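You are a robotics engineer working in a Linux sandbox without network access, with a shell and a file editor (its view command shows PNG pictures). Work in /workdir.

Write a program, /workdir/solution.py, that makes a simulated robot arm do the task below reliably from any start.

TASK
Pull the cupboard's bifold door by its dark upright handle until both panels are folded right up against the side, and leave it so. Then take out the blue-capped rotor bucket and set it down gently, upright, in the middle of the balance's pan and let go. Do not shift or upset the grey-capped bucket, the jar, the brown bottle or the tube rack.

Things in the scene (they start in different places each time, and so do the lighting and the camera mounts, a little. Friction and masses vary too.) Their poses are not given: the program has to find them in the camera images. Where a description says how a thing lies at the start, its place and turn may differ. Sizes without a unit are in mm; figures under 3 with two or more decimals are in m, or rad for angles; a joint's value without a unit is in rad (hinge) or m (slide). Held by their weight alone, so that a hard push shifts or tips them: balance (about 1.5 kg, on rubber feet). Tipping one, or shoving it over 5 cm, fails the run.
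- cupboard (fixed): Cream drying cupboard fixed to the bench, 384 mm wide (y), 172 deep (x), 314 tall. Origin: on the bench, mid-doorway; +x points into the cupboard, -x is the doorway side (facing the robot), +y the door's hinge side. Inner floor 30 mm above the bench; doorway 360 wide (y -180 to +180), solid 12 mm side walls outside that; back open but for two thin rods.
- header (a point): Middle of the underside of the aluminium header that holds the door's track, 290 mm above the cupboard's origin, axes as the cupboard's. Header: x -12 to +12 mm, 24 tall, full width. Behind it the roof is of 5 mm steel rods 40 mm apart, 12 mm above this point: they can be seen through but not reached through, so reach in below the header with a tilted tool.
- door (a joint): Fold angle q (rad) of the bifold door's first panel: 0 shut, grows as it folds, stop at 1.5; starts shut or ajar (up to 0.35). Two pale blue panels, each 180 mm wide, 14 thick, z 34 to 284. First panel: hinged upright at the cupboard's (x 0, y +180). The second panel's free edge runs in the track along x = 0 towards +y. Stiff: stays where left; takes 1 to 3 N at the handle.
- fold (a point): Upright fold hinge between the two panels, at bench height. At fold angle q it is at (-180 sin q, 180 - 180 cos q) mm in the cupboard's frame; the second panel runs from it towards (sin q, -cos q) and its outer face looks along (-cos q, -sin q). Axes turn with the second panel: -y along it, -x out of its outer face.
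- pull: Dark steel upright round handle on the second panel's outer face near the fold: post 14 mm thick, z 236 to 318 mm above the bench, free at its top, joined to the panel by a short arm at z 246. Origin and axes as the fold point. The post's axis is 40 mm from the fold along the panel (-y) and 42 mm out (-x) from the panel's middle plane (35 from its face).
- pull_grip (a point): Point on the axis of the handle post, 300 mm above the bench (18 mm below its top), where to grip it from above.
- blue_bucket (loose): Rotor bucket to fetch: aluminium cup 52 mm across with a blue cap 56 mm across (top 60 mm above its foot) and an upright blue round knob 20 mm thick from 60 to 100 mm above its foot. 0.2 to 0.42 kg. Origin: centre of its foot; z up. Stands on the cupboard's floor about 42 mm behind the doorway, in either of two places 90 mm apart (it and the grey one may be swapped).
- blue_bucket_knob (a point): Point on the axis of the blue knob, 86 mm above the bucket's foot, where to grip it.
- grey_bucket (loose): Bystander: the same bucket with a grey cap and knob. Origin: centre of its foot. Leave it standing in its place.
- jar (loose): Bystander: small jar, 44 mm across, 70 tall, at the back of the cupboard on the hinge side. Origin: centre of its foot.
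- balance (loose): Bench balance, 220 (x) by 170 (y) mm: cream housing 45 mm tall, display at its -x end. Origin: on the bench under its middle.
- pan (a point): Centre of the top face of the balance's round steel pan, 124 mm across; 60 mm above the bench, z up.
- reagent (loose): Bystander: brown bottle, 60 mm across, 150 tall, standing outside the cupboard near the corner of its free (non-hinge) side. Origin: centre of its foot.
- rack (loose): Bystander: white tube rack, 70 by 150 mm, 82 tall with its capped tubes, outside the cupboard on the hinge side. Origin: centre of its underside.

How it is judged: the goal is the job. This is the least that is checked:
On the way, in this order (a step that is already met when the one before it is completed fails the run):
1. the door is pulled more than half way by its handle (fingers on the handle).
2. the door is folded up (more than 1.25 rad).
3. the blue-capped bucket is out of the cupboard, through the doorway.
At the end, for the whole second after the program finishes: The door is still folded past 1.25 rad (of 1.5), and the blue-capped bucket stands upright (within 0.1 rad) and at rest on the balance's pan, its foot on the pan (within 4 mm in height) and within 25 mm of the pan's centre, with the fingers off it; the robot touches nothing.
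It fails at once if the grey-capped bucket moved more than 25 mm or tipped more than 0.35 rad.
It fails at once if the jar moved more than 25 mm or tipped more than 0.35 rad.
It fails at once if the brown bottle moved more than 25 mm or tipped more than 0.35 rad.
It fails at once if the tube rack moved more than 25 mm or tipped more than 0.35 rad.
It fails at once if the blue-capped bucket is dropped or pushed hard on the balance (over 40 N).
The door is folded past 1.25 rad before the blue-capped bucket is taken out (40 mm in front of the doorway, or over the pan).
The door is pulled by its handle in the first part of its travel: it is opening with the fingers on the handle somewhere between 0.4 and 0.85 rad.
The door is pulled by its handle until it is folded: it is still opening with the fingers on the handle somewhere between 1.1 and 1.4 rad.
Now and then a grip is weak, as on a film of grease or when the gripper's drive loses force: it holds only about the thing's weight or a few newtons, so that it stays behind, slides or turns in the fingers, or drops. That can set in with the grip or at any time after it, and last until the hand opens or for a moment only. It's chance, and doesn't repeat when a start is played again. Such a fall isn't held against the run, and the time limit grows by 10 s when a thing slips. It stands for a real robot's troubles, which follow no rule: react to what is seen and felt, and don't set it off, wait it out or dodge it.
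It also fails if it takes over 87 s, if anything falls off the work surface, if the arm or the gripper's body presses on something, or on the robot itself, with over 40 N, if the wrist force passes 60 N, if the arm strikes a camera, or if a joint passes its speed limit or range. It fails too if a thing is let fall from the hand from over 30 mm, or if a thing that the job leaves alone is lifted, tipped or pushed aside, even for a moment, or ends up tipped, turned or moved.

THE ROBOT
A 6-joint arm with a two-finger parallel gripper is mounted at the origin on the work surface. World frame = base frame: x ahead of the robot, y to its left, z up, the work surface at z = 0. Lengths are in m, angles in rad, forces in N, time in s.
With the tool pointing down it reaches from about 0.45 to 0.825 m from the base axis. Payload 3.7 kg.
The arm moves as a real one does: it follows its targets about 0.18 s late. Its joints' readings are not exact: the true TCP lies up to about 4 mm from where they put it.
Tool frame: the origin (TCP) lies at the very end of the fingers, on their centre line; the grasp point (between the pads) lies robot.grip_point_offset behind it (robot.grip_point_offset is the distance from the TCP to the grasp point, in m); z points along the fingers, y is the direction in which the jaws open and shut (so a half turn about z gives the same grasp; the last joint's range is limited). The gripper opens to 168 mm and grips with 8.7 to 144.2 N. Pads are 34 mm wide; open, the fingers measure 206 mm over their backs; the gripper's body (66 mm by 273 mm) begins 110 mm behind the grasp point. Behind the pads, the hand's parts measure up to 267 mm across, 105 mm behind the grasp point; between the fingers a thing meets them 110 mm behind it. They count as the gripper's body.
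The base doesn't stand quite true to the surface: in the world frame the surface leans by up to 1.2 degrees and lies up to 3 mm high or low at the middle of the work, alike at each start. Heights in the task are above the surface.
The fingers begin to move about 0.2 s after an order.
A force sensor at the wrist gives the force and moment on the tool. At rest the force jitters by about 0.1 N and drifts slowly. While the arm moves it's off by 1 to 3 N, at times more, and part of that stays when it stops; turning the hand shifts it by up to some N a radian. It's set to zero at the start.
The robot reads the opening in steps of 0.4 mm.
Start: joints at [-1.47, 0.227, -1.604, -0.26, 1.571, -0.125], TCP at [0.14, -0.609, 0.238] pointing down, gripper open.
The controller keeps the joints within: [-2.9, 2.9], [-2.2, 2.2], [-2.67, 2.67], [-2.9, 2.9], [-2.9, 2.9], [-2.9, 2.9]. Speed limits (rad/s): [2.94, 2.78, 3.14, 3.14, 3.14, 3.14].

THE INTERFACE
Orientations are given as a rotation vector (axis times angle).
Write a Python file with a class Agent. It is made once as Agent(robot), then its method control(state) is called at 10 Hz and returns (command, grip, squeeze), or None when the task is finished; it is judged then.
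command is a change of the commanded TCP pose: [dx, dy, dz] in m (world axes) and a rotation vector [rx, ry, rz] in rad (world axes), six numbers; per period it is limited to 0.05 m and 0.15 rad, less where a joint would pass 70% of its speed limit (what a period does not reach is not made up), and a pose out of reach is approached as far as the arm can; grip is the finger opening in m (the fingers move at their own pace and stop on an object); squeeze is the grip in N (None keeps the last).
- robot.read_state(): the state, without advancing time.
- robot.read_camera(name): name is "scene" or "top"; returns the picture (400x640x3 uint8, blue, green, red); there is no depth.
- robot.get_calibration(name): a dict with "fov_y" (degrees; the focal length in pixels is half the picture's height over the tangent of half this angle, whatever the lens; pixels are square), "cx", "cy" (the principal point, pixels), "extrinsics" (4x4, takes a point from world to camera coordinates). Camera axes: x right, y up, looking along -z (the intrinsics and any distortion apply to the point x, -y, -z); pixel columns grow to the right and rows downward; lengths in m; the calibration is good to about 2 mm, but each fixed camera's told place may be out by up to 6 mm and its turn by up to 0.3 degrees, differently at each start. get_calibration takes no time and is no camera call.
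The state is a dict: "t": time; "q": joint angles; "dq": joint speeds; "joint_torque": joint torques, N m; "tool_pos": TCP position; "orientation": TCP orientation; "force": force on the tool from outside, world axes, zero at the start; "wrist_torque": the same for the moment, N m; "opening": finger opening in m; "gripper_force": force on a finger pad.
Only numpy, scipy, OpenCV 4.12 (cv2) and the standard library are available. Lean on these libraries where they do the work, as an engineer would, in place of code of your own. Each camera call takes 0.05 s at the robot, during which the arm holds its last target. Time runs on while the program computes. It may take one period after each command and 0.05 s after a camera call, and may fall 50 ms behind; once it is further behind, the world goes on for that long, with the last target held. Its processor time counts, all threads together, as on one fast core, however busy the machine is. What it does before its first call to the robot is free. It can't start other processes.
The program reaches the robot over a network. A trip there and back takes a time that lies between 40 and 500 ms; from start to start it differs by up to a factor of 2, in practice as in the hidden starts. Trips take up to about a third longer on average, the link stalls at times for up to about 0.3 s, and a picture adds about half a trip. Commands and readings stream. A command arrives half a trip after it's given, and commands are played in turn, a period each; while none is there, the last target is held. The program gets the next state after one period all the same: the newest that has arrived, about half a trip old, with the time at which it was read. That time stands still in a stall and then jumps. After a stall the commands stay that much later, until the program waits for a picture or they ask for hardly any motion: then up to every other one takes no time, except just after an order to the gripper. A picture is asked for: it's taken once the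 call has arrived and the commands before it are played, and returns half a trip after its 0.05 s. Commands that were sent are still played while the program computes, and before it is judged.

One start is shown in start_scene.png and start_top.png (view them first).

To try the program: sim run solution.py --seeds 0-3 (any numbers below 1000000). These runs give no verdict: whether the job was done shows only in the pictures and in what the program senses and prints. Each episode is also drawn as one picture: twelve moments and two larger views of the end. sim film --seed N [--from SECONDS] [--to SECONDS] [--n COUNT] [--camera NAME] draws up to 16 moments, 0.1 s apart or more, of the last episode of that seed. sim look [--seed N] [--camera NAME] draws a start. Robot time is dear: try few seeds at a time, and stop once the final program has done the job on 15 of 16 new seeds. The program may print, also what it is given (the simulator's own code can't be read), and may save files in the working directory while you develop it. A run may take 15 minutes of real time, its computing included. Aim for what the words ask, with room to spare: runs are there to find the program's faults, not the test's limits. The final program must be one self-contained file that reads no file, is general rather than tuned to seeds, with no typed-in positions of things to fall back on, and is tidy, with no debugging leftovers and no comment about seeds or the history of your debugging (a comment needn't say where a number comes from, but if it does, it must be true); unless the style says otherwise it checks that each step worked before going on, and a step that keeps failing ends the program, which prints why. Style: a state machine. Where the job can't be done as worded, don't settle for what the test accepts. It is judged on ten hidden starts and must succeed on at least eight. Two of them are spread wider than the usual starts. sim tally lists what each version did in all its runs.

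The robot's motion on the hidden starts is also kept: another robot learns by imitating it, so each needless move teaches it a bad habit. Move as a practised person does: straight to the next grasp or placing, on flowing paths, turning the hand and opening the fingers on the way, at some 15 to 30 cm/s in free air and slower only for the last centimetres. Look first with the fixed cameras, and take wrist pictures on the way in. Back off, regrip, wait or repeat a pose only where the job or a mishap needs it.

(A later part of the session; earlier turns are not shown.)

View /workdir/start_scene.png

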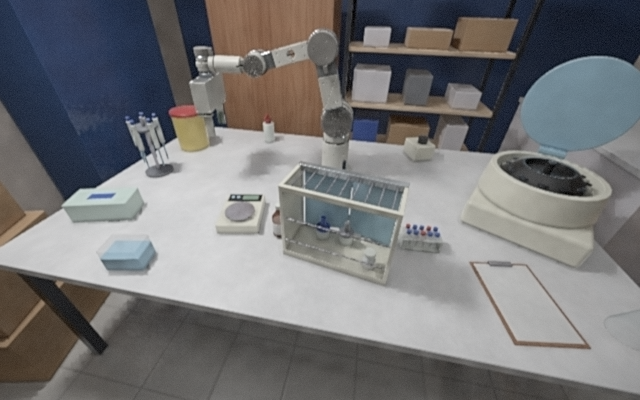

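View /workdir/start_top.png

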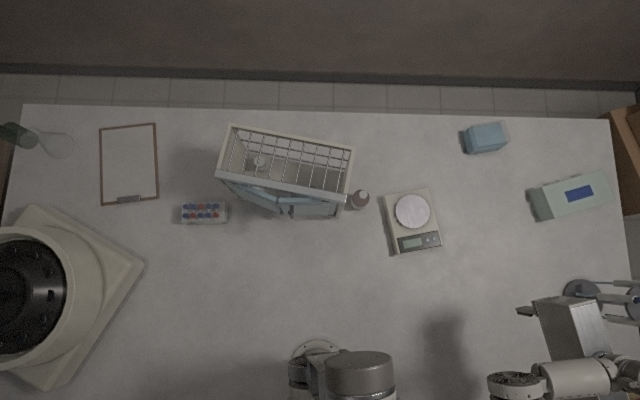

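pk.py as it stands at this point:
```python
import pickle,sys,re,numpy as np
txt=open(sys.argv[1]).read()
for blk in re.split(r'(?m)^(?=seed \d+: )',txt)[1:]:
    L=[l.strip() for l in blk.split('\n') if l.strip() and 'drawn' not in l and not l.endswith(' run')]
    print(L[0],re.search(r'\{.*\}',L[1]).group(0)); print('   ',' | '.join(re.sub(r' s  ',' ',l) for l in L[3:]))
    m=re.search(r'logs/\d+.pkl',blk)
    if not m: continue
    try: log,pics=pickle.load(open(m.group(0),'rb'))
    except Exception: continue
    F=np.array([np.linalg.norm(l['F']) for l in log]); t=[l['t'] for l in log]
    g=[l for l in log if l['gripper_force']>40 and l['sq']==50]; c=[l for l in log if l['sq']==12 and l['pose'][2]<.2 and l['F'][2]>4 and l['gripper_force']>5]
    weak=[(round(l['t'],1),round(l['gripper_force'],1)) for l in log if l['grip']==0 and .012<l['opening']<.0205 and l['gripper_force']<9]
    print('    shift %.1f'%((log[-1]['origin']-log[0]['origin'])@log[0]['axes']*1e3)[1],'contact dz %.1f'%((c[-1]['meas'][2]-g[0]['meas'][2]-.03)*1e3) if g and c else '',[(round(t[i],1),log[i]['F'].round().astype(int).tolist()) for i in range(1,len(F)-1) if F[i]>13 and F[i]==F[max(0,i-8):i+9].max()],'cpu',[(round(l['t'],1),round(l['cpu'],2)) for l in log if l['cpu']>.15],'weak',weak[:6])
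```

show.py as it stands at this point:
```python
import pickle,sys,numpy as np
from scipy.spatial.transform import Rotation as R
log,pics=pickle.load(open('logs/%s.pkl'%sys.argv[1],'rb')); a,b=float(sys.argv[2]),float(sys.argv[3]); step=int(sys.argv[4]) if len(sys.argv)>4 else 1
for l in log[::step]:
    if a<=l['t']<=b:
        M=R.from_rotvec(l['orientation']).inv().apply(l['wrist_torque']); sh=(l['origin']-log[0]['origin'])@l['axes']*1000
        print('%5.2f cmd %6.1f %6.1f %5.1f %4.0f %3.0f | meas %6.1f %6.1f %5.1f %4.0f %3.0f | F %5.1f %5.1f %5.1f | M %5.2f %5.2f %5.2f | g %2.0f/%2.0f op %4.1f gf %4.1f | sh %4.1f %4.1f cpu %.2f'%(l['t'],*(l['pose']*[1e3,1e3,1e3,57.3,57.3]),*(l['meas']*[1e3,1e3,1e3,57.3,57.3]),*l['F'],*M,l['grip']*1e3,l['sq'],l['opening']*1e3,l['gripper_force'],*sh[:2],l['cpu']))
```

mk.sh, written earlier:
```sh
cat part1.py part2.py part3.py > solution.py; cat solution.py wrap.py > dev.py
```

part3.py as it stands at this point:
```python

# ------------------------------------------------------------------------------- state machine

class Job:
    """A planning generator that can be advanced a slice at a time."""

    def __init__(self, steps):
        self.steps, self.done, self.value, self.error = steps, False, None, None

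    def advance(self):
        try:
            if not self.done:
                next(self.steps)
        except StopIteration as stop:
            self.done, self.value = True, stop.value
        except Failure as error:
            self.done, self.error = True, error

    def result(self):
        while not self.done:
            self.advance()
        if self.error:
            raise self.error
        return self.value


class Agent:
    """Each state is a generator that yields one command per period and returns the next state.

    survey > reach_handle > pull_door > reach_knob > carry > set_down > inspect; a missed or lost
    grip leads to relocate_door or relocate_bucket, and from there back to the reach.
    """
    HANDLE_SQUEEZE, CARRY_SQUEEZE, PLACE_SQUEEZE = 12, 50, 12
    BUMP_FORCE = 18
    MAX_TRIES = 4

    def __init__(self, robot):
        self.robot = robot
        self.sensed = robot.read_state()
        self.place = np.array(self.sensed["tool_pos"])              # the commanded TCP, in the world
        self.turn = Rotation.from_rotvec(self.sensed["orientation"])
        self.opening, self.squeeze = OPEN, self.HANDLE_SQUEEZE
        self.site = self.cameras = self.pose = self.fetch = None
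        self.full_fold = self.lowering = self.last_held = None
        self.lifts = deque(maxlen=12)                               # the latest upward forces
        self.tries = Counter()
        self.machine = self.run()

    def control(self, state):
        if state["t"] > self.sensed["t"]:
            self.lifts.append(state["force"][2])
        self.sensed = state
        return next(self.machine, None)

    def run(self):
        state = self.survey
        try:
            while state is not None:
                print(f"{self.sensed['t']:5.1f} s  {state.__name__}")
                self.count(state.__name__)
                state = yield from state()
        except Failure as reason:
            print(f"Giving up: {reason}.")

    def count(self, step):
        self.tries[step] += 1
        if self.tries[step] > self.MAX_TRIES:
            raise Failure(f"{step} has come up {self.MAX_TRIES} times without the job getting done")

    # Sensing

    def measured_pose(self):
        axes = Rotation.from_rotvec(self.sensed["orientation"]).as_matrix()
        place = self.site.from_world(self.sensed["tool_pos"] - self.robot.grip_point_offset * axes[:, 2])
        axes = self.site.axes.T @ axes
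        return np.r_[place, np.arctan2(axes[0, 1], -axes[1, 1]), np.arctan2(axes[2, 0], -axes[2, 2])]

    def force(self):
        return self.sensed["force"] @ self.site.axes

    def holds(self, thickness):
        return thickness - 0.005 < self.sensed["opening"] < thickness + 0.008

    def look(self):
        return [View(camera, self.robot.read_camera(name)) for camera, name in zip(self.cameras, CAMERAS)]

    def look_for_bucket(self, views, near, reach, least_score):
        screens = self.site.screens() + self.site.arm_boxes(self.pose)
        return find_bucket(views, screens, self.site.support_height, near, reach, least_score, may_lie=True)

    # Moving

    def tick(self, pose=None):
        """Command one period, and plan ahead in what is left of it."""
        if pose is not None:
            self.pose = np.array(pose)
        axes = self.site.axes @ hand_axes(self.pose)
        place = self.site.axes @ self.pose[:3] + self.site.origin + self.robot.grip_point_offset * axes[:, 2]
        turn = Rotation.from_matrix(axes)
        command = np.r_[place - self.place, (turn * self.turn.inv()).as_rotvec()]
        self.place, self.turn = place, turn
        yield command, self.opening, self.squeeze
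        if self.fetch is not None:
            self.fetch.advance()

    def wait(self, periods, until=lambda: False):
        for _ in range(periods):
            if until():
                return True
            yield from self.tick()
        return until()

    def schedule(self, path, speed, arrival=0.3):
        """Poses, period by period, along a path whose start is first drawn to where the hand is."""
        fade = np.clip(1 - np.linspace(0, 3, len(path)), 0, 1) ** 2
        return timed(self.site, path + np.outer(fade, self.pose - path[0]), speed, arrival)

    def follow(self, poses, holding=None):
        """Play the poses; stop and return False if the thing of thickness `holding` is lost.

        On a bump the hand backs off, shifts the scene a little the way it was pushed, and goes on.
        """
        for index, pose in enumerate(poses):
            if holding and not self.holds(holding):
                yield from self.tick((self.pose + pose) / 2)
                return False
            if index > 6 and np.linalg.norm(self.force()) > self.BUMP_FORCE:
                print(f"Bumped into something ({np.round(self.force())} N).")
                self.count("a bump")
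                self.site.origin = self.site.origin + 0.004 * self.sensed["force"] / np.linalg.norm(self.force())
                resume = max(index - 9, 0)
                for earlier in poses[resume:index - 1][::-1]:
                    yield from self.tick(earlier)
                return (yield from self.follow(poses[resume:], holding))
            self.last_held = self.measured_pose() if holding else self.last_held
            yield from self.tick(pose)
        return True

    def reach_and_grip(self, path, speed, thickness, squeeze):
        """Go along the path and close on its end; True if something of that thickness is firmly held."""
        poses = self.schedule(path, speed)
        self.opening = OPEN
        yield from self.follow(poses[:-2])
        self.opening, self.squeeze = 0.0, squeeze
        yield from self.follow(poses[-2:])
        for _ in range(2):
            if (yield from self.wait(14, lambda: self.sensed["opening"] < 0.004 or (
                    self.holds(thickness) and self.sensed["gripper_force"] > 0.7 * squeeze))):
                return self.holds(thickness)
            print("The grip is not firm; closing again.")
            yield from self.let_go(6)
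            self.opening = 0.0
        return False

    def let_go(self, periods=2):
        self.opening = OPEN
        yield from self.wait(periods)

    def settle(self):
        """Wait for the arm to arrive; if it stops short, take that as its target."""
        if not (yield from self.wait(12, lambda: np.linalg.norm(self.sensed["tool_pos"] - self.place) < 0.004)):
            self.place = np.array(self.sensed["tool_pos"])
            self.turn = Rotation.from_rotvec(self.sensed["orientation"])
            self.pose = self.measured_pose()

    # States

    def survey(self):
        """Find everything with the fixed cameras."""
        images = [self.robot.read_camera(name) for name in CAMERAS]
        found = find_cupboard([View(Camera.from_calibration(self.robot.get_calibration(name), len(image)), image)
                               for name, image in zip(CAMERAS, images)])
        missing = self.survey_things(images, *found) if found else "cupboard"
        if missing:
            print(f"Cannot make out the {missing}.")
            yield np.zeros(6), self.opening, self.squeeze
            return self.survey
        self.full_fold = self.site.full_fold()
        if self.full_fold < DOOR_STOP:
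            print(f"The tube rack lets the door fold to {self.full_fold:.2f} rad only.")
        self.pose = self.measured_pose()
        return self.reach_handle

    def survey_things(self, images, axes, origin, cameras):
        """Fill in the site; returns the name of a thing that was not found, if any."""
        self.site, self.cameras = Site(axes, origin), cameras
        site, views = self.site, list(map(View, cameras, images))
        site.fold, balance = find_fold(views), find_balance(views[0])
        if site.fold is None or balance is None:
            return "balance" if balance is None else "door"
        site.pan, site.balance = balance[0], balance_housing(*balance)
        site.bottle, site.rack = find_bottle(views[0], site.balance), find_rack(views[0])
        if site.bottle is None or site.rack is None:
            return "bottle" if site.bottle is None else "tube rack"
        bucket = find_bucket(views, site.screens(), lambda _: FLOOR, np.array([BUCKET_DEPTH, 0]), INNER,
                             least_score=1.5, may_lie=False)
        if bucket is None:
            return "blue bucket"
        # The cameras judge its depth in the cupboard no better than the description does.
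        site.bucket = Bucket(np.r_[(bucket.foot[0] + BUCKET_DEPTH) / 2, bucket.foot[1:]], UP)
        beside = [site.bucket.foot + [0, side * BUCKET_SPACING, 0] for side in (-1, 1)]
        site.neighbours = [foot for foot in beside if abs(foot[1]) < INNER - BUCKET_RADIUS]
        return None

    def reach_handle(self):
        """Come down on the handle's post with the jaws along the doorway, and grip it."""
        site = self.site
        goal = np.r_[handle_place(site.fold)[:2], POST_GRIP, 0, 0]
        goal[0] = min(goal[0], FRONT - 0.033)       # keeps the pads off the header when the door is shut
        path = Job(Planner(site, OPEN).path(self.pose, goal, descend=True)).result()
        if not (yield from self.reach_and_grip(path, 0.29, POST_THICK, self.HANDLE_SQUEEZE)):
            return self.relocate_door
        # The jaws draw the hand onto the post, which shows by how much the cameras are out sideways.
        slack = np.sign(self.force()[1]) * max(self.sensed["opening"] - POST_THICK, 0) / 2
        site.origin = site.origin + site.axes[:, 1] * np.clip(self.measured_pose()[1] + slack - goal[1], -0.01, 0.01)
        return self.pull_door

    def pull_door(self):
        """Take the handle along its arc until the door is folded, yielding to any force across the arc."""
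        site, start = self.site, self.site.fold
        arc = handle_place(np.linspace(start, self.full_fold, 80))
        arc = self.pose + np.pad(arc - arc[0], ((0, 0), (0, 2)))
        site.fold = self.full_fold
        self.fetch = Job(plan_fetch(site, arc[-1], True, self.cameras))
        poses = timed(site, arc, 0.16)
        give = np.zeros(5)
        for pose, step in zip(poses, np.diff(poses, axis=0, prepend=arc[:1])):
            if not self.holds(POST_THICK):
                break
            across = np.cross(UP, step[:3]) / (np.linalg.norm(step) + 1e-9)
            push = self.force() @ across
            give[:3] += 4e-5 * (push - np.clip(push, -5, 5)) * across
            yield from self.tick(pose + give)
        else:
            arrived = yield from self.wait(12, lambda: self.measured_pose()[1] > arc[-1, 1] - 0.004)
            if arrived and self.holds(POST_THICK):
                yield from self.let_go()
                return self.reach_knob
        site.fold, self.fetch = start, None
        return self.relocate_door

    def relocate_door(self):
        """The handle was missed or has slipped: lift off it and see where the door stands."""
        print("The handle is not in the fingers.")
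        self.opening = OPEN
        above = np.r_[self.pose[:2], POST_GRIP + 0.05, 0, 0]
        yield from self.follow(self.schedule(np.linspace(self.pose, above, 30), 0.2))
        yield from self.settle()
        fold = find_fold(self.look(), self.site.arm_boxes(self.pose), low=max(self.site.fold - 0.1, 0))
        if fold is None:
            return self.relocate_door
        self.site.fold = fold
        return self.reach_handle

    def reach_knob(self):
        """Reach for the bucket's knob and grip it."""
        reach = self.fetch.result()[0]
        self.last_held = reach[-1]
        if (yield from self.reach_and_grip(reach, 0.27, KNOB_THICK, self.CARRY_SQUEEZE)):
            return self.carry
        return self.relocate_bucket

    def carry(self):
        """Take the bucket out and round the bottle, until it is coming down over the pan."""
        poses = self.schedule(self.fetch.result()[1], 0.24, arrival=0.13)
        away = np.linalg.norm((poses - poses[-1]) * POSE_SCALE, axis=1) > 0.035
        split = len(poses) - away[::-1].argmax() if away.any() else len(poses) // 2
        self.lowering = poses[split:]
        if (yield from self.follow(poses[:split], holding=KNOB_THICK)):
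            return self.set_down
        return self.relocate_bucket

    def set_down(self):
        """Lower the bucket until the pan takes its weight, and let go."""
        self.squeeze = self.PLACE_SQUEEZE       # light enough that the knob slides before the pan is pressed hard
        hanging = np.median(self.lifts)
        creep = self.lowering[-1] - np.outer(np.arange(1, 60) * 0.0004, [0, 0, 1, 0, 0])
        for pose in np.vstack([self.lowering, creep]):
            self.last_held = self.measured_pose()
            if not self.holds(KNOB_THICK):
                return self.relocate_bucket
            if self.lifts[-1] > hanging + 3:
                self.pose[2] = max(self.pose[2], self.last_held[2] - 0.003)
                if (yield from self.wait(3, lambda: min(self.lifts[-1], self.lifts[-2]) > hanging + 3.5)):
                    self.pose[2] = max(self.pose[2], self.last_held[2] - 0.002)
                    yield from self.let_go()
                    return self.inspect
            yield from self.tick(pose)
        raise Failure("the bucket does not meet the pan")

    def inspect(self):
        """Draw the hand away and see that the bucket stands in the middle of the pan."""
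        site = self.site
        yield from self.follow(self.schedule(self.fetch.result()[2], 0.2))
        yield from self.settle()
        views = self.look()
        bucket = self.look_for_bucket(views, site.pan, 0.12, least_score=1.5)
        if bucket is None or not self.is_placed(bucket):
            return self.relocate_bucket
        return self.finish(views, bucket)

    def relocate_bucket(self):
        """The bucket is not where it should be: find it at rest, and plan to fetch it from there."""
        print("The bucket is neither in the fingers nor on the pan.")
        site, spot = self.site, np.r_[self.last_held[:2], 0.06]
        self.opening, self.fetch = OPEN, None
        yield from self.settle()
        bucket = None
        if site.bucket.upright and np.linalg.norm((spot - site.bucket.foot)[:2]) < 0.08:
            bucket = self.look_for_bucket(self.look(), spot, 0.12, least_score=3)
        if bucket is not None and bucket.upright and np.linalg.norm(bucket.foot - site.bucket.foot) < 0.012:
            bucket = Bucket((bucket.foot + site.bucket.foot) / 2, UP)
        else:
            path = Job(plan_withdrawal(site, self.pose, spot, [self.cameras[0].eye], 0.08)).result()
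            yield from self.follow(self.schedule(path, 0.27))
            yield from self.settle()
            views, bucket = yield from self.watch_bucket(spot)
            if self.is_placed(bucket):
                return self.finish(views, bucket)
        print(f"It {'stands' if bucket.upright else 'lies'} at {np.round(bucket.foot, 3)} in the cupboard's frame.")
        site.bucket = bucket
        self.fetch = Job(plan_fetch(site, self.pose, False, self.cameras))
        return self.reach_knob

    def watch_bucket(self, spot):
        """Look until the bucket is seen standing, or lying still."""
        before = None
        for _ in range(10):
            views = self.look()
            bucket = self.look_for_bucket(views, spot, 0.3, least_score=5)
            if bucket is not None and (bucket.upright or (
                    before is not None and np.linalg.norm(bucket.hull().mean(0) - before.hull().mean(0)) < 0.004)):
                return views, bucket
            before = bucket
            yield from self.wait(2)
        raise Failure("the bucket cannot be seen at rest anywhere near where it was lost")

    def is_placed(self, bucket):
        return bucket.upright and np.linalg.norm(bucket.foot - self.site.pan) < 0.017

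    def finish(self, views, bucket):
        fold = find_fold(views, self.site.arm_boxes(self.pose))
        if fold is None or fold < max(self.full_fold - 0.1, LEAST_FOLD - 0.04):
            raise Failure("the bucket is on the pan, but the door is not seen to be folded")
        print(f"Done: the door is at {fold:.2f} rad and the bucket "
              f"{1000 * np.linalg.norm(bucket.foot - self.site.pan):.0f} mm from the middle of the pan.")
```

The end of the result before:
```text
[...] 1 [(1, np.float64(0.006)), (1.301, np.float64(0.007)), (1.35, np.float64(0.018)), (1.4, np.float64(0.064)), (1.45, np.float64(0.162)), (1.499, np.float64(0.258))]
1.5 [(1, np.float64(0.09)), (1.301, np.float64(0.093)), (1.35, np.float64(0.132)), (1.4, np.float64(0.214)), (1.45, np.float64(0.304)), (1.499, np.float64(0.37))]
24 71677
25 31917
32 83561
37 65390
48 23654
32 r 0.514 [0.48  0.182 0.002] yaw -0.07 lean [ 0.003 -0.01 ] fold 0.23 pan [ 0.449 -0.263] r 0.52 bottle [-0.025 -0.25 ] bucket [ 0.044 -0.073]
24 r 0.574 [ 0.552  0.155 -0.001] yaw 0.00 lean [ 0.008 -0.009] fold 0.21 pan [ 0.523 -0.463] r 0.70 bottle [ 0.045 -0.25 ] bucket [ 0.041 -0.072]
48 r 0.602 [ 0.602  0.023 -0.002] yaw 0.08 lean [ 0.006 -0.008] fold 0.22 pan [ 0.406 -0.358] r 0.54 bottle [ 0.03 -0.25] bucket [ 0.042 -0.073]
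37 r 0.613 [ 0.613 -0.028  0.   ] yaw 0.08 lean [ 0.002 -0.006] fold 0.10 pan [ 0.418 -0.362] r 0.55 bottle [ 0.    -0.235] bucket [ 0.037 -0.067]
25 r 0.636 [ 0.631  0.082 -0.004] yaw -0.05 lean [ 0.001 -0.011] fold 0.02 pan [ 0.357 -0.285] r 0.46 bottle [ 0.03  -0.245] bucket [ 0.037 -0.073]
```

```bash
cd /workdir && sim run dev.py --seeds 19,24,25,48 > o.txt; python3 pk.py o.txt; sim tally | tail -2
```

```text
seed 19: ran (20.62 s, 0.84 s of it while the program computed) {'wrist_N': 30.64, 'joint_speed': 0.49}
    logs/96285.pkl | 0.0 survey | 0.0 reach_handle | 5.8 pull_door | 8.3 reach_knob | 12.1 carry | 15.9 set_down | 17.2 inspect | Done: the door is at 1.49 rad and the bucket 4 mm from the middle of the pan.
    shift -4.0 contact dz 6.5 [(5.8, [0, -21, 8]), (6.8, [-19, -24, 13]), (17.2, [-5, 1, 14])] cpu [(0.0, 1.26), (18.3, 0.32)] weak []
seed 24: ran (20.71 s, 0.96 s of it while the program computed) {'wrist_N': 20.63, 'joint_speed': 0.49}
    logs/71677.pkl | 0.0 survey | The tube rack lets the door fold to 1.38 rad only. | 0.0 reach_handle | 5.7 pull_door | 7.8 reach_knob | 11.3 carry | 14.6 set_down | 17.6 inspect | Done: the door is at 1.37 rad and the bucket 6 mm from the middle of the pan.
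    shift -5.0 contact dz -2.7 [(5.7, [-2, -26, 4])] cpu [(0.0, 1.35), (18.7, 0.25)] weak []
seed 25: ran (19.27 s, 0.87 s of it while the program computed) {'wrist_N': 13.33, 'joint_speed': 0.5}
    logs/31917.pkl | 0.0 survey | The tube rack lets the door fold to 1.40 rad only. | 0.0 reach_handle | 5.6 pull_door | 7.9 reach_knob | 11.3 carry | 14.0 set_down | 16.0 inspect | Done: the door is at 1.41 rad and the bucket 6 mm from the middle of the pan.
    shift 1.2 contact dz 0.9 [(5.9, [-7, 4, 12]), (7.5, [5, -1, 12]), (16.0, [-5, 3, 12])] cpu [(0.0, 1.36), (17.1, 0.35)] weak [(5.5, 0.0)]
seed 48: ran (20.27 s, 0.94 s of it while the program computed) {'wrist_N': 15.71, 'joint_speed': 0.5}
    logs/23654.pkl | 0.0 survey | The tube rack lets the door fold to 1.37 rad only. | 0.0 reach_handle | 5.5 pull_door | 7.7 reach_knob | 11.2 carry | 13.5 set_down | 16.4 inspect | Done: the door is at 1.38 rad and the bucket 8 mm from the middle of the pan.
    shift 3.3 contact dz -1.4 [(5.8, [-1, 13, 7]), (7.3, [9, 0, 10])] cpu [(0.0, 1.34), (18.0, 0.41)] weak []
version 9, dev.py: 4 runs, on seeds 19,24-25,48; peak wrist force 31 N, highest fall 0 mm, largest shift of a thing to be left alone 0 mm
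The program as it stands hasn't run.
```

```bash
cd /workdir && python3 show.py 96285 5.7 8.4; echo; python3 show.py 96285 11.9 12.9;  python3 show.py 96285 15.7 18; echo; python3 show.py 71677 11.0 12.2; python3 show.py 71677 15.7 18
```

```text
 5.73 cmd  -61.0  -43.7 305.0    0   0 | meas  -60.9  -44.4 308.5   -0   0 | F   0.0   0.2  -1.0 | M -0.04 -0.01  0.00 | g  0/12 op 35.2 gf  0.0 | sh  0.0  0.0 cpu 0.00
 5.84 cmd  -63.6  -44.5 305.0    0   0 | meas  -60.5  -41.2 307.0   -0   0 | F  -0.0 -20.6   8.0 | M -5.69  0.25  0.12 | g  0/12 op 19.1 gf 10.1 | sh -0.0 -4.0 cpu 0.00
 5.92 cmd  -71.3  -45.0 305.0    0   0 | meas  -59.4  -43.6 307.0   -0   0 | F  -0.5 -16.7   5.1 | M -4.61  0.18  0.09 | g  0/12 op 13.8 gf 12.2 | sh -0.0 -4.0 cpu 0.02
 6.03 cmd  -84.1  -43.6 305.0    0   0 | meas  -59.3  -43.6 307.0   -0   0 | F   0.5 -17.3   5.2 | M -4.72  0.31  0.10 | g  0/12 op 13.8 gf 12.0 | sh -0.0 -4.0 cpu 0.06
 6.12 cmd  -98.7  -38.4 305.0    0   0 | meas  -59.2  -43.6 307.0   -0   0 | F   0.4 -17.4   5.4 | M -4.80  0.33  0.12 | g  0/12 op 13.8 gf 12.0 | sh -0.0 -4.0 cpu 0.09
 6.23 cmd -111.5  -29.7 305.0    0   0 | meas  -59.2  -43.7 306.9   -0   0 | F   2.2 -12.2   9.1 | M -3.41  0.81  0.08 | g  0/12 op 13.8 gf 12.0 | sh -0.0 -4.0 cpu 0.07
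 6.33 cmd -122.0  -18.2 305.0    0   0 | meas  -60.8  -44.0 306.9    0   0 | F   4.1  -5.1   7.7 | M -1.37  1.09 -0.08 | g  0/12 op 13.8 gf 12.0 | sh -0.0 -4.0 cpu 0.05
 6.43 cmd -130.2   -5.1 305.0    0   0 | meas  -66.3  -44.6 306.8    0   0 | F   4.6  -0.8   7.5 | M -0.21  1.13 -0.13 | g  0/12 op 13.8 gf 12.0 | sh -0.0 -4.0 cpu 0.10
 6.53 cmd -136.4    9.1 305.0    0   0 | meas  -75.0  -44.7 306.8   -0   0 | F   4.0  -3.1   5.7 | M -1.21  1.20 -0.12 | g  0/12 op 13.8 gf 12.0 | sh -0.0 -4.0 cpu 0.08
 6.63 cmd -140.8   24.0 305.0    0   0 | meas  -88.4  -42.5 306.9   -0   0 | F   2.0 -10.3   2.7 | M -2.71  0.56 -0.05 | g  0/12 op 13.8 gf 12.0 | sh -0.0 -4.0 cpu 0.08
 6.73 cmd -144.0   39.2 305.0    0   0 | meas -101.4  -37.0 306.9   -0   0 | F  -4.6 -16.1   4.1 | M -4.58 -1.30  0.07 | g  0/12 op 13.8 gf 12.0 | sh -0.0 -4.0 cpu 0.02
 6.84 cmd -146.4   54.5 305.0    0   0 | meas -113.9  -27.1 306.8   -0   0 | F -18.5 -23.8  12.6 | M -6.57 -4.86  0.21 | g  0/12 op 13.8 gf 12.0 | sh -0.0 -4.0 cpu 0.11
 6.92 cmd -147.8   70.0 305.0    0   0 | meas -122.3  -16.6 306.7   -0   0 | F -20.2 -18.1  10.7 | M -4.87 -5.08  0.13 | g  0/12 op 13.8 gf 11.9 | sh -0.0 -4.0 cpu 0.07
 7.03 cmd -147.6   85.2 305.0    0   0 | meas -131.3   -0.5 306.7    0   0 | F  -3.1  -4.4   2.9 | M -1.32 -0.79 -0.11 | g  0/12 op 13.8 gf 12.0 | sh -0.0 -4.0 cpu 0.08
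 7.14 cmd -146.9   97.9 305.0    0   0 | meas -137.1   15.4 306.7    0   0 | F   1.4  -1.9   3.0 | M -0.76  0.58 -0.14 | g  0/12 op 13.8 gf 12.0 | sh -0.0 -4.0 cpu 0.04
 7.23 cmd -145.9  107.6 305.0    0   0 | meas -140.7   29.1 306.6    0   0 | F   2.4  -3.5   1.6 | M -0.74  0.62 -0.15 | g  0/12 op 13.8 gf 12.0 | sh -0.0 -4.0 cpu 0.00
 7.33 cmd -145.1  114.6 305.0    0   0 | meas -143.5   43.0 306.6    0   0 | F   2.3  -2.7   2.0 | M -0.70  0.66 -0.16 | g  0/12 op 13.8 gf 12.0 | sh -0.0 -4.0 cpu 0.00
 7.44 cmd -144.6  118.0 305.0    0   0 | meas -145.8   60.9 306.6    0   0 | F   0.8  -2.3   4.0 | M -0.70  0.51 -0.15 | g  0/12 op 13.8 gf 12.0 | sh -0.0 -4.0 cpu 0.00
 7.53 cmd -144.3  120.3 305.0    0   0 | meas -146.5   74.9 306.5    0   0 | F   2.0  -2.1   4.4 | M -0.62  0.64 -0.16 | g  0/12 op 13.8 gf 12.0 | sh -0.0 -4.0 cpu 0.00
 7.63 cmd -144.3  120.3 305.0    0   0 | meas -146.3   88.7 306.4    0   0 | F   3.0  -1.4   5.5 | M -0.57  0.70 -0.15 | g  0/12 op 13.8 gf 12.0 | sh -0.0 -4.0 cpu 0.00
 7.72 cmd -144.3  120.3 305.0    0   0 | meas -145.7   99.4 306.3    0   0 | F   2.3  -1.5   6.6 | M -0.53  0.75 -0.13 | g  0/12 op 13.8 gf 12.0 | sh -0.0 -4.0 cpu 0.00
 7.84 cmd -144.3  120.3 305.0    0   0 | meas -144.8  109.4 306.2    0   0 | F   2.7  -1.8   7.7 | M -0.50  0.79 -0.14 | g  0/12 op 13.8 gf 12.0 | sh -0.0 -4.0 cpu 0.00
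 7.94 cmd -144.3  120.3 305.0    0   0 | meas -144.3  114.8 306.1    0   0 | F   2.3  -1.7   6.5 | M -0.53  0.85 -0.13 | g  0/12 op 13.8 gf 12.0 | sh -0.0 -4.0 cpu 0.00
 8.04 cmd -144.3  120.3 305.0    0   0 | meas -143.9  117.9 306.1    0   0 | F   2.5  -1.4   6.5 | M -0.53  0.83 -0.14 | g  0/12 op 13.8 gf 12.0 | sh -0.0 -4.0 cpu 0.00
 8.13 cmd -144.3  120.3 305.0    0   0 | meas -143.7  119.1 306.1    0   0 | F   2.4  -1.6   5.8 | M -0.56  0.77 -0.14 | g 46/12 op 13.8 gf 12.0 | sh -0.0 -4.0 cpu 0.00
 8.24 cmd -144.3  120.3 305.0    0   0 | meas -143.7  119.4 306.1    0   0 | F   2.4  -1.8   3.7 | M -0.61  0.82 -0.16 | g 46/12 op 13.8 gf 12.0 | sh -0.0 -4.0 cpu 0.00
 8.34 cmd -144.2  120.5 307.7    0   0 | meas -143.7  119.5 306.1    0   0 | F   2.8  -2.2   2.8 | M -0.64  0.98 -0.15 | g 46/12 op 13.8 gf 12.0 | sh -0.0 -4.0 cpu 0.00

11.93 cmd   42.3   15.8 119.0   21  48 | meas   41.1   13.6 121.0   20  48 | F  -0.6  -0.2  -0.6 | M -0.03 -2.05 -0.04 | g  0/50 op 37.4 gf  0.0 | sh -0.0 -4.0 cpu 0.00
12.03 cmd   42.3   15.8 119.0   21  48 | meas   42.3   14.2 120.9   20  48 | F  -0.2   0.1  -0.8 | M -0.03 -2.07 -0.02 | g  0/50 op 23.9 gf  0.0 | sh -0.0 -4.0 cpu 0.00
12.13 cmd   42.1   15.7 121.7   21  48 | meas   42.6   14.8 120.9   20  48 | F  -0.3  -0.1  -0.9 | M -0.10 -2.28 -0.03 | g  0/50 op 19.1 gf 50.0 | sh -0.0 -4.0 cpu 0.00
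12.23 cmd   39.3   14.0 127.7   20  48 | meas   42.7   15.1 120.9   21  48 | F   0.0  -0.7  -0.1 | M -0.15 -2.06 -0.03 | g  0/50 op 19.1 gf 50.0 | sh -0.0 -4.0 cpu 0.00
12.34 cmd   31.3    9.2 131.9   19  48 | meas   42.7   15.3 120.9   21  48 | F  -0.4  -0.9   1.8 | M -0.25 -1.65 -0.02 | g  0/50 op 19.1 gf 50.0 | sh -0.0 -4.0 cpu 0.00
12.43 cmd   19.7    2.7 136.7   18  46 | meas   42.7   15.3 120.9   21  48 | F  -0.2  -0.9   3.0 | M -0.32 -1.40 -0.03 | g  0/50 op 19.1 gf 50.0 | sh -0.0 -4.0 cpu 0.00
12.53 cmd    6.5   -4.0 140.5   17  42 | meas   42.3   15.3 120.9   21  48 | F   0.3  -0.1  -3.8 | M -0.05 -2.70 -0.04 | g  0/50 op 19.1 gf 50.0 | sh -0.0 -4.0 cpu 0.00
12.64 cmd   -5.8   -9.7 142.0   16  39 | meas   39.9   14.2 123.8   20  48 | F   0.4   0.8  -5.0 | M -0.01 -2.67 -0.03 | g  0/50 op 19.1 gf 50.0 | sh -0.0 -4.0 cpu 0.00
12.74 cmd  -17.0  -15.0 143.0   15  35 | meas   34.8   10.9 128.7   20  48 | F  -0.0  -0.4  -3.8 | M -0.03 -2.54 -0.03 | g  0/50 op 19.1 gf 50.0 | sh -0.0 -4.0 cpu 0.00
12.84 cmd  -27.0  -19.9 144.1   15  32 | meas   25.7    5.9 131.3   19  46 | F   0.5   0.2  -5.2 | M -0.03 -2.63 -0.03 | g  0/50 op 19.1 gf 50.0 | sh -0.0 -4.0 cpu 0.00
15.73 cmd   88.3 -522.5 188.7   21  46 | meas   47.2 -455.6 184.4   20  38 | F   0.1  -0.5  -4.1 | M -0.08 -2.22 -0.02 | g  0/50 op 19.1 gf 50.0 | sh -0.0 -4.0 cpu 0.00
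15.83 cmd   93.6 -531.1 186.6   21  47 | meas   55.9 -469.9 186.4   20  40 | F   0.2   0.2  -2.9 | M -0.08 -2.29 -0.03 | g  0/50 op 19.1 gf 50.0 | sh -0.0 -4.0 cpu 0.00
15.93 cmd   97.8 -537.8 181.9   21  48 | meas   64.0 -483.2 188.1   20  41 | F  -0.8  -0.6  -3.5 | M -0.07 -2.37 -0.03 | g  0/12 op 19.1 gf 50.0 | sh -0.0 -4.0 cpu 0.00
16.02 cmd   99.9 -541.2 174.9   21  48 | meas   71.0 -494.5 189.2   21  43 | F   0.6   0.8  -4.7 | M -0.08 -2.43 -0.02 | g  0/12 op 19.1 gf 50.0 | sh -0.0 -4.0 cpu 0.00
16.13 cmd  100.6 -542.4 168.0   22  48 | meas   78.5 -506.8 189.7   21  44 | F  -0.3  -0.1  -3.9 | M -0.06 -2.50 -0.02 | g  0/12 op 19.1 gf 50.0 | sh -0.0 -4.0 cpu 0.00
16.23 cmd  100.9 -542.7 162.3   22  48 | meas   84.9 -517.1 189.2   21  45 | F  -0.5   0.7  -4.7 | M  0.06 -2.61 -0.00 | g  0/12 op 19.8 gf 11.9 | sh -0.0 -4.0 cpu 0.00
16.33 cmd  100.9 -542.9 157.8   22  48 | meas   90.5 -526.1 187.6   21  46 | F  -0.4  -0.1  -3.3 | M -0.10 -2.58 -0.03 | g  0/12 op 19.8 gf 12.0 | sh -0.0 -4.0 cpu 0.00
16.43 cmd  100.9 -542.9 154.6   22  48 | meas   95.0 -533.5 183.9   21  47 | F  -0.8  -1.6  -1.1 | M -0.06 -2.21 -0.02 | g  0/12 op 19.8 gf 12.0 | sh -0.0 -4.0 cpu 0.00
16.52 cmd  100.9 -542.9 153.3   22  48 | meas   97.5 -538.0 178.3   21  48 | F   0.7  -1.0  -3.8 | M -0.13 -2.69 -0.03 | g  0/12 op 19.4 gf 12.0 | sh -0.0 -4.0 cpu 0.00
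16.63 cmd  100.9 -542.9 152.0   22  48 | meas   99.2 -540.5 171.0   21  48 | F  -0.1  -0.7  -4.4 | M -0.09 -2.73 -0.03 | g  0/12 op 19.4 gf 12.0 | sh -0.0 -4.0 cpu 0.00
16.74 cmd  100.9 -542.9 151.6   22  48 | meas  100.2 -541.8 164.8   22  48 | F   0.1  -0.1  -4.2 | M -0.05 -2.75 -0.02 | g  0/12 op 19.4 gf 12.0 | sh -0.0 -4.0 cpu 0.00
16.84 cmd  100.9 -542.9 151.2   22  48 | meas  100.7 -542.4 160.2   22  48 | F  -1.2  -0.5  -4.2 | M -0.04 -2.76 -0.02 | g  0/12 op 19.4 gf 12.0 | sh -0.0 -4.0 cpu 0.00
16.94 cmd  100.9 -542.9 154.4   22  48 | meas  101.1 -542.6 157.4   22  48 | F  -0.1  -0.5   3.0 | M -0.17 -1.49 -0.01 | g  0/12 op 19.4 gf 12.0 | sh -0.0 -4.0 cpu 0.00
17.04 cmd  100.9 -542.9 155.4   22  48 | meas  102.0 -542.8 157.4   22  49 | F  -3.8   0.7   8.7 | M  0.68 -0.68  0.08 | g 46/12 op 19.4 gf 12.0 | sh -0.0 -4.0 cpu 0.00
17.14 cmd  100.9 -542.9 155.4   22  48 | meas  102.5 -542.9 157.3   22  49 | F  -4.2   1.2  12.4 | M  0.79 -0.07  0.06 | g 46/12 op 19.8 gf 12.1 | sh -0.0 -4.0 cpu 0.00
17.23 cmd  100.9 -542.9 157.9   22  48 | meas  102.8 -542.9 157.3   22  49 | F  -4.7   1.2  13.8 | M  0.78  0.22  0.05 | g 46/12 op 19.8 gf 12.1 | sh -0.0 -4.0 cpu 0.00
17.33 cmd  100.6 -543.0 165.3   22  48 | meas  102.9 -542.9 157.3   22  49 | F  -4.5   1.2  12.0 | M  0.73 -0.08  0.04 | g 46/12 op 19.8 gf 12.1 | sh -0.0 -4.0 cpu 0.00
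17.43 cmd  100.6 -543.2 177.5   22  47 | meas  102.6 -543.0 157.4   22  49 | F  -3.5   1.5   4.9 | M  0.61 -1.27  0.04 | g 46/12 op 19.8 gf 12.0 | sh -0.0 -4.0 cpu 0.00
17.54 cmd  100.8 -542.9 192.5   22  45 | meas  102.0 -543.6 157.4   22  48 | F  -1.3  -0.1  -1.0 | M  0.13 -2.19 -0.03 | g 46/12 op 21.3 gf  0.3 | sh -0.0 -4.0 cpu 0.00
17.62 cmd  101.0 -543.1 203.7   22  42 | meas  101.7 -543.5 157.4   22  48 | F  -0.4   0.0  -1.4 | M -0.01 -2.05 -0.04 | g 46/12 op 31.8 gf  0.0 | sh -0.0 -4.0 cpu 0.00
17.73 cmd  101.1 -543.3 210.5   22  39 | meas  101.0 -543.2 158.0   22  48 | F  -0.4  -0.3  -1.8 | M -0.02 -2.16 -0.03 | g 46/12 op 44.1 gf  0.0 | sh -0.0 -4.0 cpu 0.00
17.84 cmd  101.1 -543.2 214.6   22  37 | meas  100.1 -543.7 163.1   22  48 | F  -1.0   0.3  -3.2 | M -0.05 -2.20 -0.03 | g 46/12 op 45.6 gf  0.0 | sh -0.0 -4.0 cpu 0.00
17.94 cmd  101.0 -543.0 217.1   22  35 | meas   99.4 -544.1 172.2   22  47 | F  -1.3  -0.7  -2.1 | M -0.03 -2.20 -0.03 | g 46/12 op 46.0 gf  0.0 | sh -0.0 -4.0 cpu 0.00

11.08 cmd   40.8  -71.5 119.0  -13  43 | meas   38.4  -73.4 118.1  -13  42 | F  -0.2   0.0  -0.2 | M -0.03 -1.84 -0.04 | g  0/50 op 42.6 gf  0.0 | sh -0.0 -5.0 cpu 0.00
11.18 cmd   40.8  -71.5 119.0  -13  43 | meas   40.0  -73.3 119.1  -13  42 | F  -0.2  -0.5  -0.1 | M -0.02 -1.85 -0.06 | g  0/50 op 29.2 gf  0.0 | sh -0.0 -5.0 cpu 0.00
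11.28 cmd   40.7  -71.8 121.6  -13  43 | meas   40.7  -72.7 120.0  -13  43 | F  -0.3  -0.6  -4.0 | M  0.01 -2.54 -0.06 | g  0/50 op 19.1 gf 50.0 | sh -0.0 -5.0 cpu 0.00
11.38 cmd   39.6  -75.2 125.7  -13  43 | meas   40.8  -72.3 120.5  -13  43 | F  -0.3  -0.5  -4.0 | M -0.01 -2.60 -0.07 | g  0/50 op 19.1 gf 50.0 | sh -0.0 -5.0 cpu 0.00
11.48 cmd   35.9  -83.8 126.7  -12  42 | meas   41.0  -72.1 120.6  -13  43 | F  -0.2  -0.7  -3.8 | M -0.00 -2.61 -0.06 | g  0/50 op 19.1 gf 50.0 | sh -0.0 -5.0 cpu 0.00
11.58 cmd   29.1  -94.0 129.6  -11  41 | meas   41.0  -72.1 120.8  -13  43 | F  -0.2  -0.6  -4.0 | M -0.01 -2.62 -0.05 | g  0/50 op 19.1 gf 50.0 | sh -0.0 -5.0 cpu 0.00
11.68 cmd   17.3 -103.3 135.2  -10  39 | meas   40.5  -72.5 122.2  -13  43 | F   0.0   0.0  -5.0 | M  0.09 -2.68 -0.05 | g  0/50 op 19.1 gf 50.0 | sh -0.0 -5.0 cpu 0.00
11.78 cmd    1.2 -111.1 139.1   -9  35 | meas   39.2  -74.9 125.2  -13  43 | F  -0.1   0.3  -4.9 | M  0.21 -2.54 -0.05 | g  0/50 op 19.1 gf 50.0 | sh -0.0 -5.0 cpu 0.00
11.88 cmd  -14.8 -117.7 142.3   -8  32 | meas   35.3  -82.9 127.4  -12  42 | F   1.0   0.0  -4.4 | M  0.14 -2.47 -0.04 | g  0/50 op 19.1 gf 50.0 | sh -0.0 -5.0 cpu 0.00
11.98 cmd  -29.5 -124.9 145.6   -8  29 | meas   27.9  -93.2 128.1  -11  40 | F   0.3  -1.0  -5.9 | M  0.02 -2.48 -0.05 | g  0/50 op 19.1 gf 50.0 | sh -0.0 -5.0 cpu 0.00
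12.07 cmd  -41.9 -135.2 148.5   -8  27 | meas   18.0 -102.5 130.8  -11  38 | F  -0.2  -1.6  -5.5 | M -0.03 -2.35 -0.06 | g  0/50 op 19.1 gf 50.0 | sh -0.0 -5.0 cpu 0.00
12.18 cmd  -51.8 -150.3 150.9   -8  25 | meas    3.5 -112.0 136.2  -10  35 | F   0.1  -1.9  -4.6 | M -0.06 -2.15 -0.05 | g  0/50 op 19.1 gf 50.0 | sh -0.0 -5.0 cpu 0.00
15.78 cmd  -32.3 -617.0 150.0  -13  43 | meas  -32.2 -617.5 153.2  -13  43 | F  -0.2  -0.6  -4.0 | M -0.00 -2.61 -0.05 | g  0/12 op 19.8 gf 12.0 | sh -0.0 -5.0 cpu 0.00
15.88 cmd  -32.3 -617.0 149.6  -13  43 | meas  -32.2 -617.5 152.7  -13  43 | F  -0.2  -0.8  -4.1 | M -0.00 -2.60 -0.05 | g  0/12 op 19.8 gf 12.0 | sh -0.0 -5.0 cpu 0.00
15.98 cmd  -32.3 -617.0 149.2  -13  43 | meas  -32.2 -617.5 152.2  -13  43 | F   0.0  -0.9  -4.2 | M -0.01 -2.60 -0.05 | g  0/12 op 19.8 gf 12.0 | sh -0.0 -5.0 cpu 0.00
16.07 cmd  -32.3 -617.0 148.8  -13  43 | meas  -32.2 -617.5 151.6  -13  43 | F  -0.4  -0.8  -3.9 | M  0.00 -2.61 -0.04 | g  0/12 op 19.8 gf 12.0 | sh -0.0 -5.0 cpu 0.00
16.18 cmd  -32.3 -617.0 148.4  -13  43 | meas  -32.3 -617.5 151.1  -13  43 | F  -0.3  -0.9  -4.1 | M -0.01 -2.59 -0.05 | g  0/12 op 19.8 gf 12.0 | sh -0.0 -5.0 cpu 0.00
16.28 cmd  -32.3 -617.0 148.0  -13  43 | meas  -32.3 -617.5 150.6  -13  43 | F  -0.0  -0.9  -4.5 | M -0.01 -2.58 -0.04 | g  0/12 op 19.8 gf 12.0 | sh -0.0 -5.0 cpu 0.00
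16.38 cmd  -32.3 -617.0 147.6  -13  43 | meas  -32.3 -617.5 150.2  -13  43 | F  -0.4  -0.8  -4.3 | M -0.01 -2.58 -0.04 | g  0/12 op 19.8 gf 12.0 | sh -0.0 -5.0 cpu 0.00
16.48 cmd  -32.3 -617.0 147.2  -13  43 | meas  -32.3 -617.5 149.8  -13  43 | F  -0.1  -1.0  -4.5 | M -0.01 -2.59 -0.05 | g  0/12 op 19.8 gf 12.0 | sh -0.0 -5.0 cpu 0.00
16.58 cmd  -32.3 -617.0 146.8  -13  43 | meas  -32.3 -617.5 149.4  -13  43 | F  -0.2  -0.9  -4.0 | M  0.01 -2.58 -0.05 | g  0/12 op 19.8 gf 12.0 | sh -0.0 -5.0 cpu 0.00
16.68 cmd  -32.3 -617.0 146.4  -13  43 | meas  -32.3 -617.5 149.0  -13  43 | F  -0.3  -0.7  -4.3 | M -0.00 -2.59 -0.05 | g  0/12 op 19.8 gf 12.0 | sh -0.0 -5.0 cpu 0.00
16.78 cmd  -32.3 -617.0 146.0  -13  43 | meas  -32.3 -617.5 148.6  -13  43 | F  -0.3  -0.7  -4.2 | M -0.00 -2.59 -0.05 | g  0/12 op 19.8 gf 12.0 | sh -0.0 -5.0 cpu 0.00
16.87 cmd  -32.3 -617.0 145.6  -13  43 | meas  -32.3 -617.5 148.2  -13  43 | F  -0.2  -0.7  -4.3 | M -0.01 -2.59 -0.03 | g  0/12 op 19.8 gf 12.0 | sh -0.0 -5.0 cpu 0.00
16.98 cmd  -32.3 -617.0 145.2  -13  43 | meas  -32.3 -617.5 147.8  -13  43 | F  -0.4  -0.8  -4.4 | M -0.00 -2.60 -0.03 | g  0/12 op 19.8 gf 12.0 | sh -0.0 -5.0 cpu 0.00
17.07 cmd  -32.3 -617.0 144.8  -13  43 | meas  -32.2 -617.5 147.5  -13  43 | F  -0.4  -0.4  -2.6 | M -0.02 -2.33 -0.03 | g  0/12 op 19.8 gf 12.0 | sh -0.0 -5.0 cpu 0.00
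17.18 cmd  -32.3 -617.0 144.8  -13  43 | meas  -32.1 -617.6 147.4  -13  43 | F  -0.2  -0.6  -0.9 | M -0.03 -2.07 -0.01 | g  0/12 op 19.8 gf 12.0 | sh -0.0 -5.0 cpu 0.00
17.28 cmd  -32.3 -617.0 144.8  -13  43 | meas  -32.0 -617.7 147.4  -13  43 | F  -1.0  -0.8   1.3 | M -0.06 -1.72 -0.00 | g  0/12 op 19.8 gf 12.0 | sh -0.0 -5.0 cpu 0.00
17.38 cmd  -32.3 -617.0 145.4  -13  43 | meas  -31.9 -617.7 147.4  -13  43 | F  -1.6  -0.8   3.9 | M -0.09 -1.26  0.01 | g 46/12 op 19.8 gf 12.0 | sh -0.0 -5.0 cpu 0.00
17.48 cmd  -32.3 -617.0 145.4  -13  43 | meas  -31.8 -617.8 147.3  -13  43 | F  -1.7  -0.9   6.5 | M -0.12 -0.93  0.01 | g 46/12 op 19.8 gf 12.0 | sh -0.0 -5.0 cpu 0.00
17.58 cmd  -32.3 -617.0 147.7  -13  43 | meas  -31.8 -617.8 147.3  -13  43 | F  -2.1  -0.6   6.6 | M -0.09 -0.93  0.03 | g 46/12 op 19.8 gf 12.0 | sh -0.0 -5.0 cpu 0.00
17.68 cmd  -32.4 -617.1 154.6  -13  43 | meas  -31.8 -617.8 147.3  -13  43 | F  -2.1  -0.6   6.4 | M -0.08 -0.93  0.01 | g 46/12 op 19.8 gf 12.0 | sh -0.0 -5.0 cpu 0.00
17.78 cmd  -32.4 -617.1 166.0  -13  42 | meas  -31.8 -617.7 147.0  -13  43 | F  -0.2  -0.6   0.6 | M -0.04 -1.76 -0.05 | g 46/12 op 23.2 gf  0.0 | sh -0.0 -5.0 cpu 0.00
17.88 cmd  -32.4 -617.1 181.6  -13  42 | meas  -31.9 -617.6 146.6  -13  43 | F  -0.2  -0.5  -0.7 | M -0.01 -1.88 -0.03 | g 46/12 op 35.2 gf  0.0 | sh -0.0 -5.0 cpu 0.00
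17.98 cmd  -32.3 -617.0 196.8  -13  40 | meas  -32.3 -617.4 148.3  -13  43 | F   0.2  -0.3  -0.9 | M -0.02 -1.93 -0.04 | g 46/12 op 44.9 gf  0.0 | sh -0.0 -5.0 cpu 0.00
```

```bash
cd /workdir && sed -i 's/= 12, 50, 12/= 10, 50, 12/; s/np.arange(1, 60) \* 0.0004/np.arange(1, 45) * 0.0006/' part3.py && cat > slip.py <<'E'

_Logged = Agent
class Agent(_Logged):
    def control(s, st):
        out = super().control(st)
        if out is None: return out
        n = s.__dict__.setdefault('_n', Counter())
        for state, start, length, opening in EVENTS.get(int(s._name[5:-4]), ()):
            if s.tries[state] >= 1:
                n[state, start] += 1
                if start <= n[state, start] < start + length:
                    if n[state, start] == start: print('EMULATED', state, s.pose.round(3)); s._save()
                    out = out[0], opening, out[2]
        if len(s._log) % 20 == 0: s._save()
        return out
E
cat > mks.sh <<'E'
sh mk.sh; (cat dev.py; echo "EVENTS = $1"; cat slip.py) > devslip.py
E
sh mks.sh "{49412:[('pull_door',1,6,.017),('carry',1,7,.023)], 37954:[('pull_door',11,6,.034),('set_down',7,3,.026)]}"; sim run devslip.py --seeds 16,17 > o.txt; python3 pk.py o.txt; sim tally | tail -2
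```

```text
seed 16: ran (30.72 s, 1.76 s of it while the program computed) {'wrist_N': 28.4, 'joint_speed': 0.5}
    logs/49412.pkl | 0.0 survey | 0.0 reach_handle | 5.5 pull_door | EMULATED pull_door [-0.076 -0.043  0.305  0.     0.   ] | 6.4 relocate_door | The handle is not in the fingers. | 7.4 reach_handle | 10.0 pull_door | 11.5 reach_knob | 15.4 carry | EMULATED carry [0.043 0.011 0.122 0.325 0.823] | 16.7 relocate_bucket | The bucket is neither in the fingers nor on the pan. | It stands at [ 0.019 -0.005  0.03 ] in the cupboard's frame. | 19.6 reach_knob | 22.9 carry | 26.3 set_down | 27.5 inspect | Done: the door is at 1.50 rad and the bucket 8 mm from the middle of the pan.
    shift -1.0 contact dz 8.3 [(6.4, [-17, -20, -7]), (27.5, [2, 4, 17])] cpu [(0.0, 1.29), (7.4, 0.19), (11.5, 0.29), (17.2, 0.3), (19.6, 1.06), (28.6, 0.23)] weak [(5.4, 0.0), (6.0, 0.0), (6.1, 5.1), (9.9, 0.0), (16.6, 0.0)]
seed 17: ran (22.07 s, 0.81 s of it while the program computed) {'wrist_N': 12.8, 'joint_speed': 0.49}
    logs/37954.pkl | 0.0 survey | The tube rack lets the door fold to 1.48 rad only. | 0.0 reach_handle | 5.0 pull_door | EMULATED pull_door [-0.145  0.049  0.305  0.     0.   ] | 6.6 relocate_door | The handle is not in the fingers. | 7.7 reach_handle | 10.1 pull_door | 11.1 reach_knob | 14.3 carry | 16.8 set_down | EMULATED set_down [-0.157 -0.371  0.153  0.278  0.843] | 18.5 inspect | Done: the door is at 1.47 rad and the bucket 1 mm from the middle of the pan.
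    shift -3.6 contact dz 1.5 [(5.0, [4, -20, -3]), (10.3, [-10, -1, 9])] cpu [(0.0, 0.9), (7.7, 0.29), (11.1, 0.16), (19.9, 0.34)] weak [(5.0, 8.0), (6.5, 1.1), (10.0, 4.7), (17.8, 0.0)]
version 10, devslip.py: 2 runs, on seeds 16-17; peak wrist force 28 N, highest fall 0 mm, largest shift of a thing to be left alone 0 mm
The program as it stands hasn't run.
```

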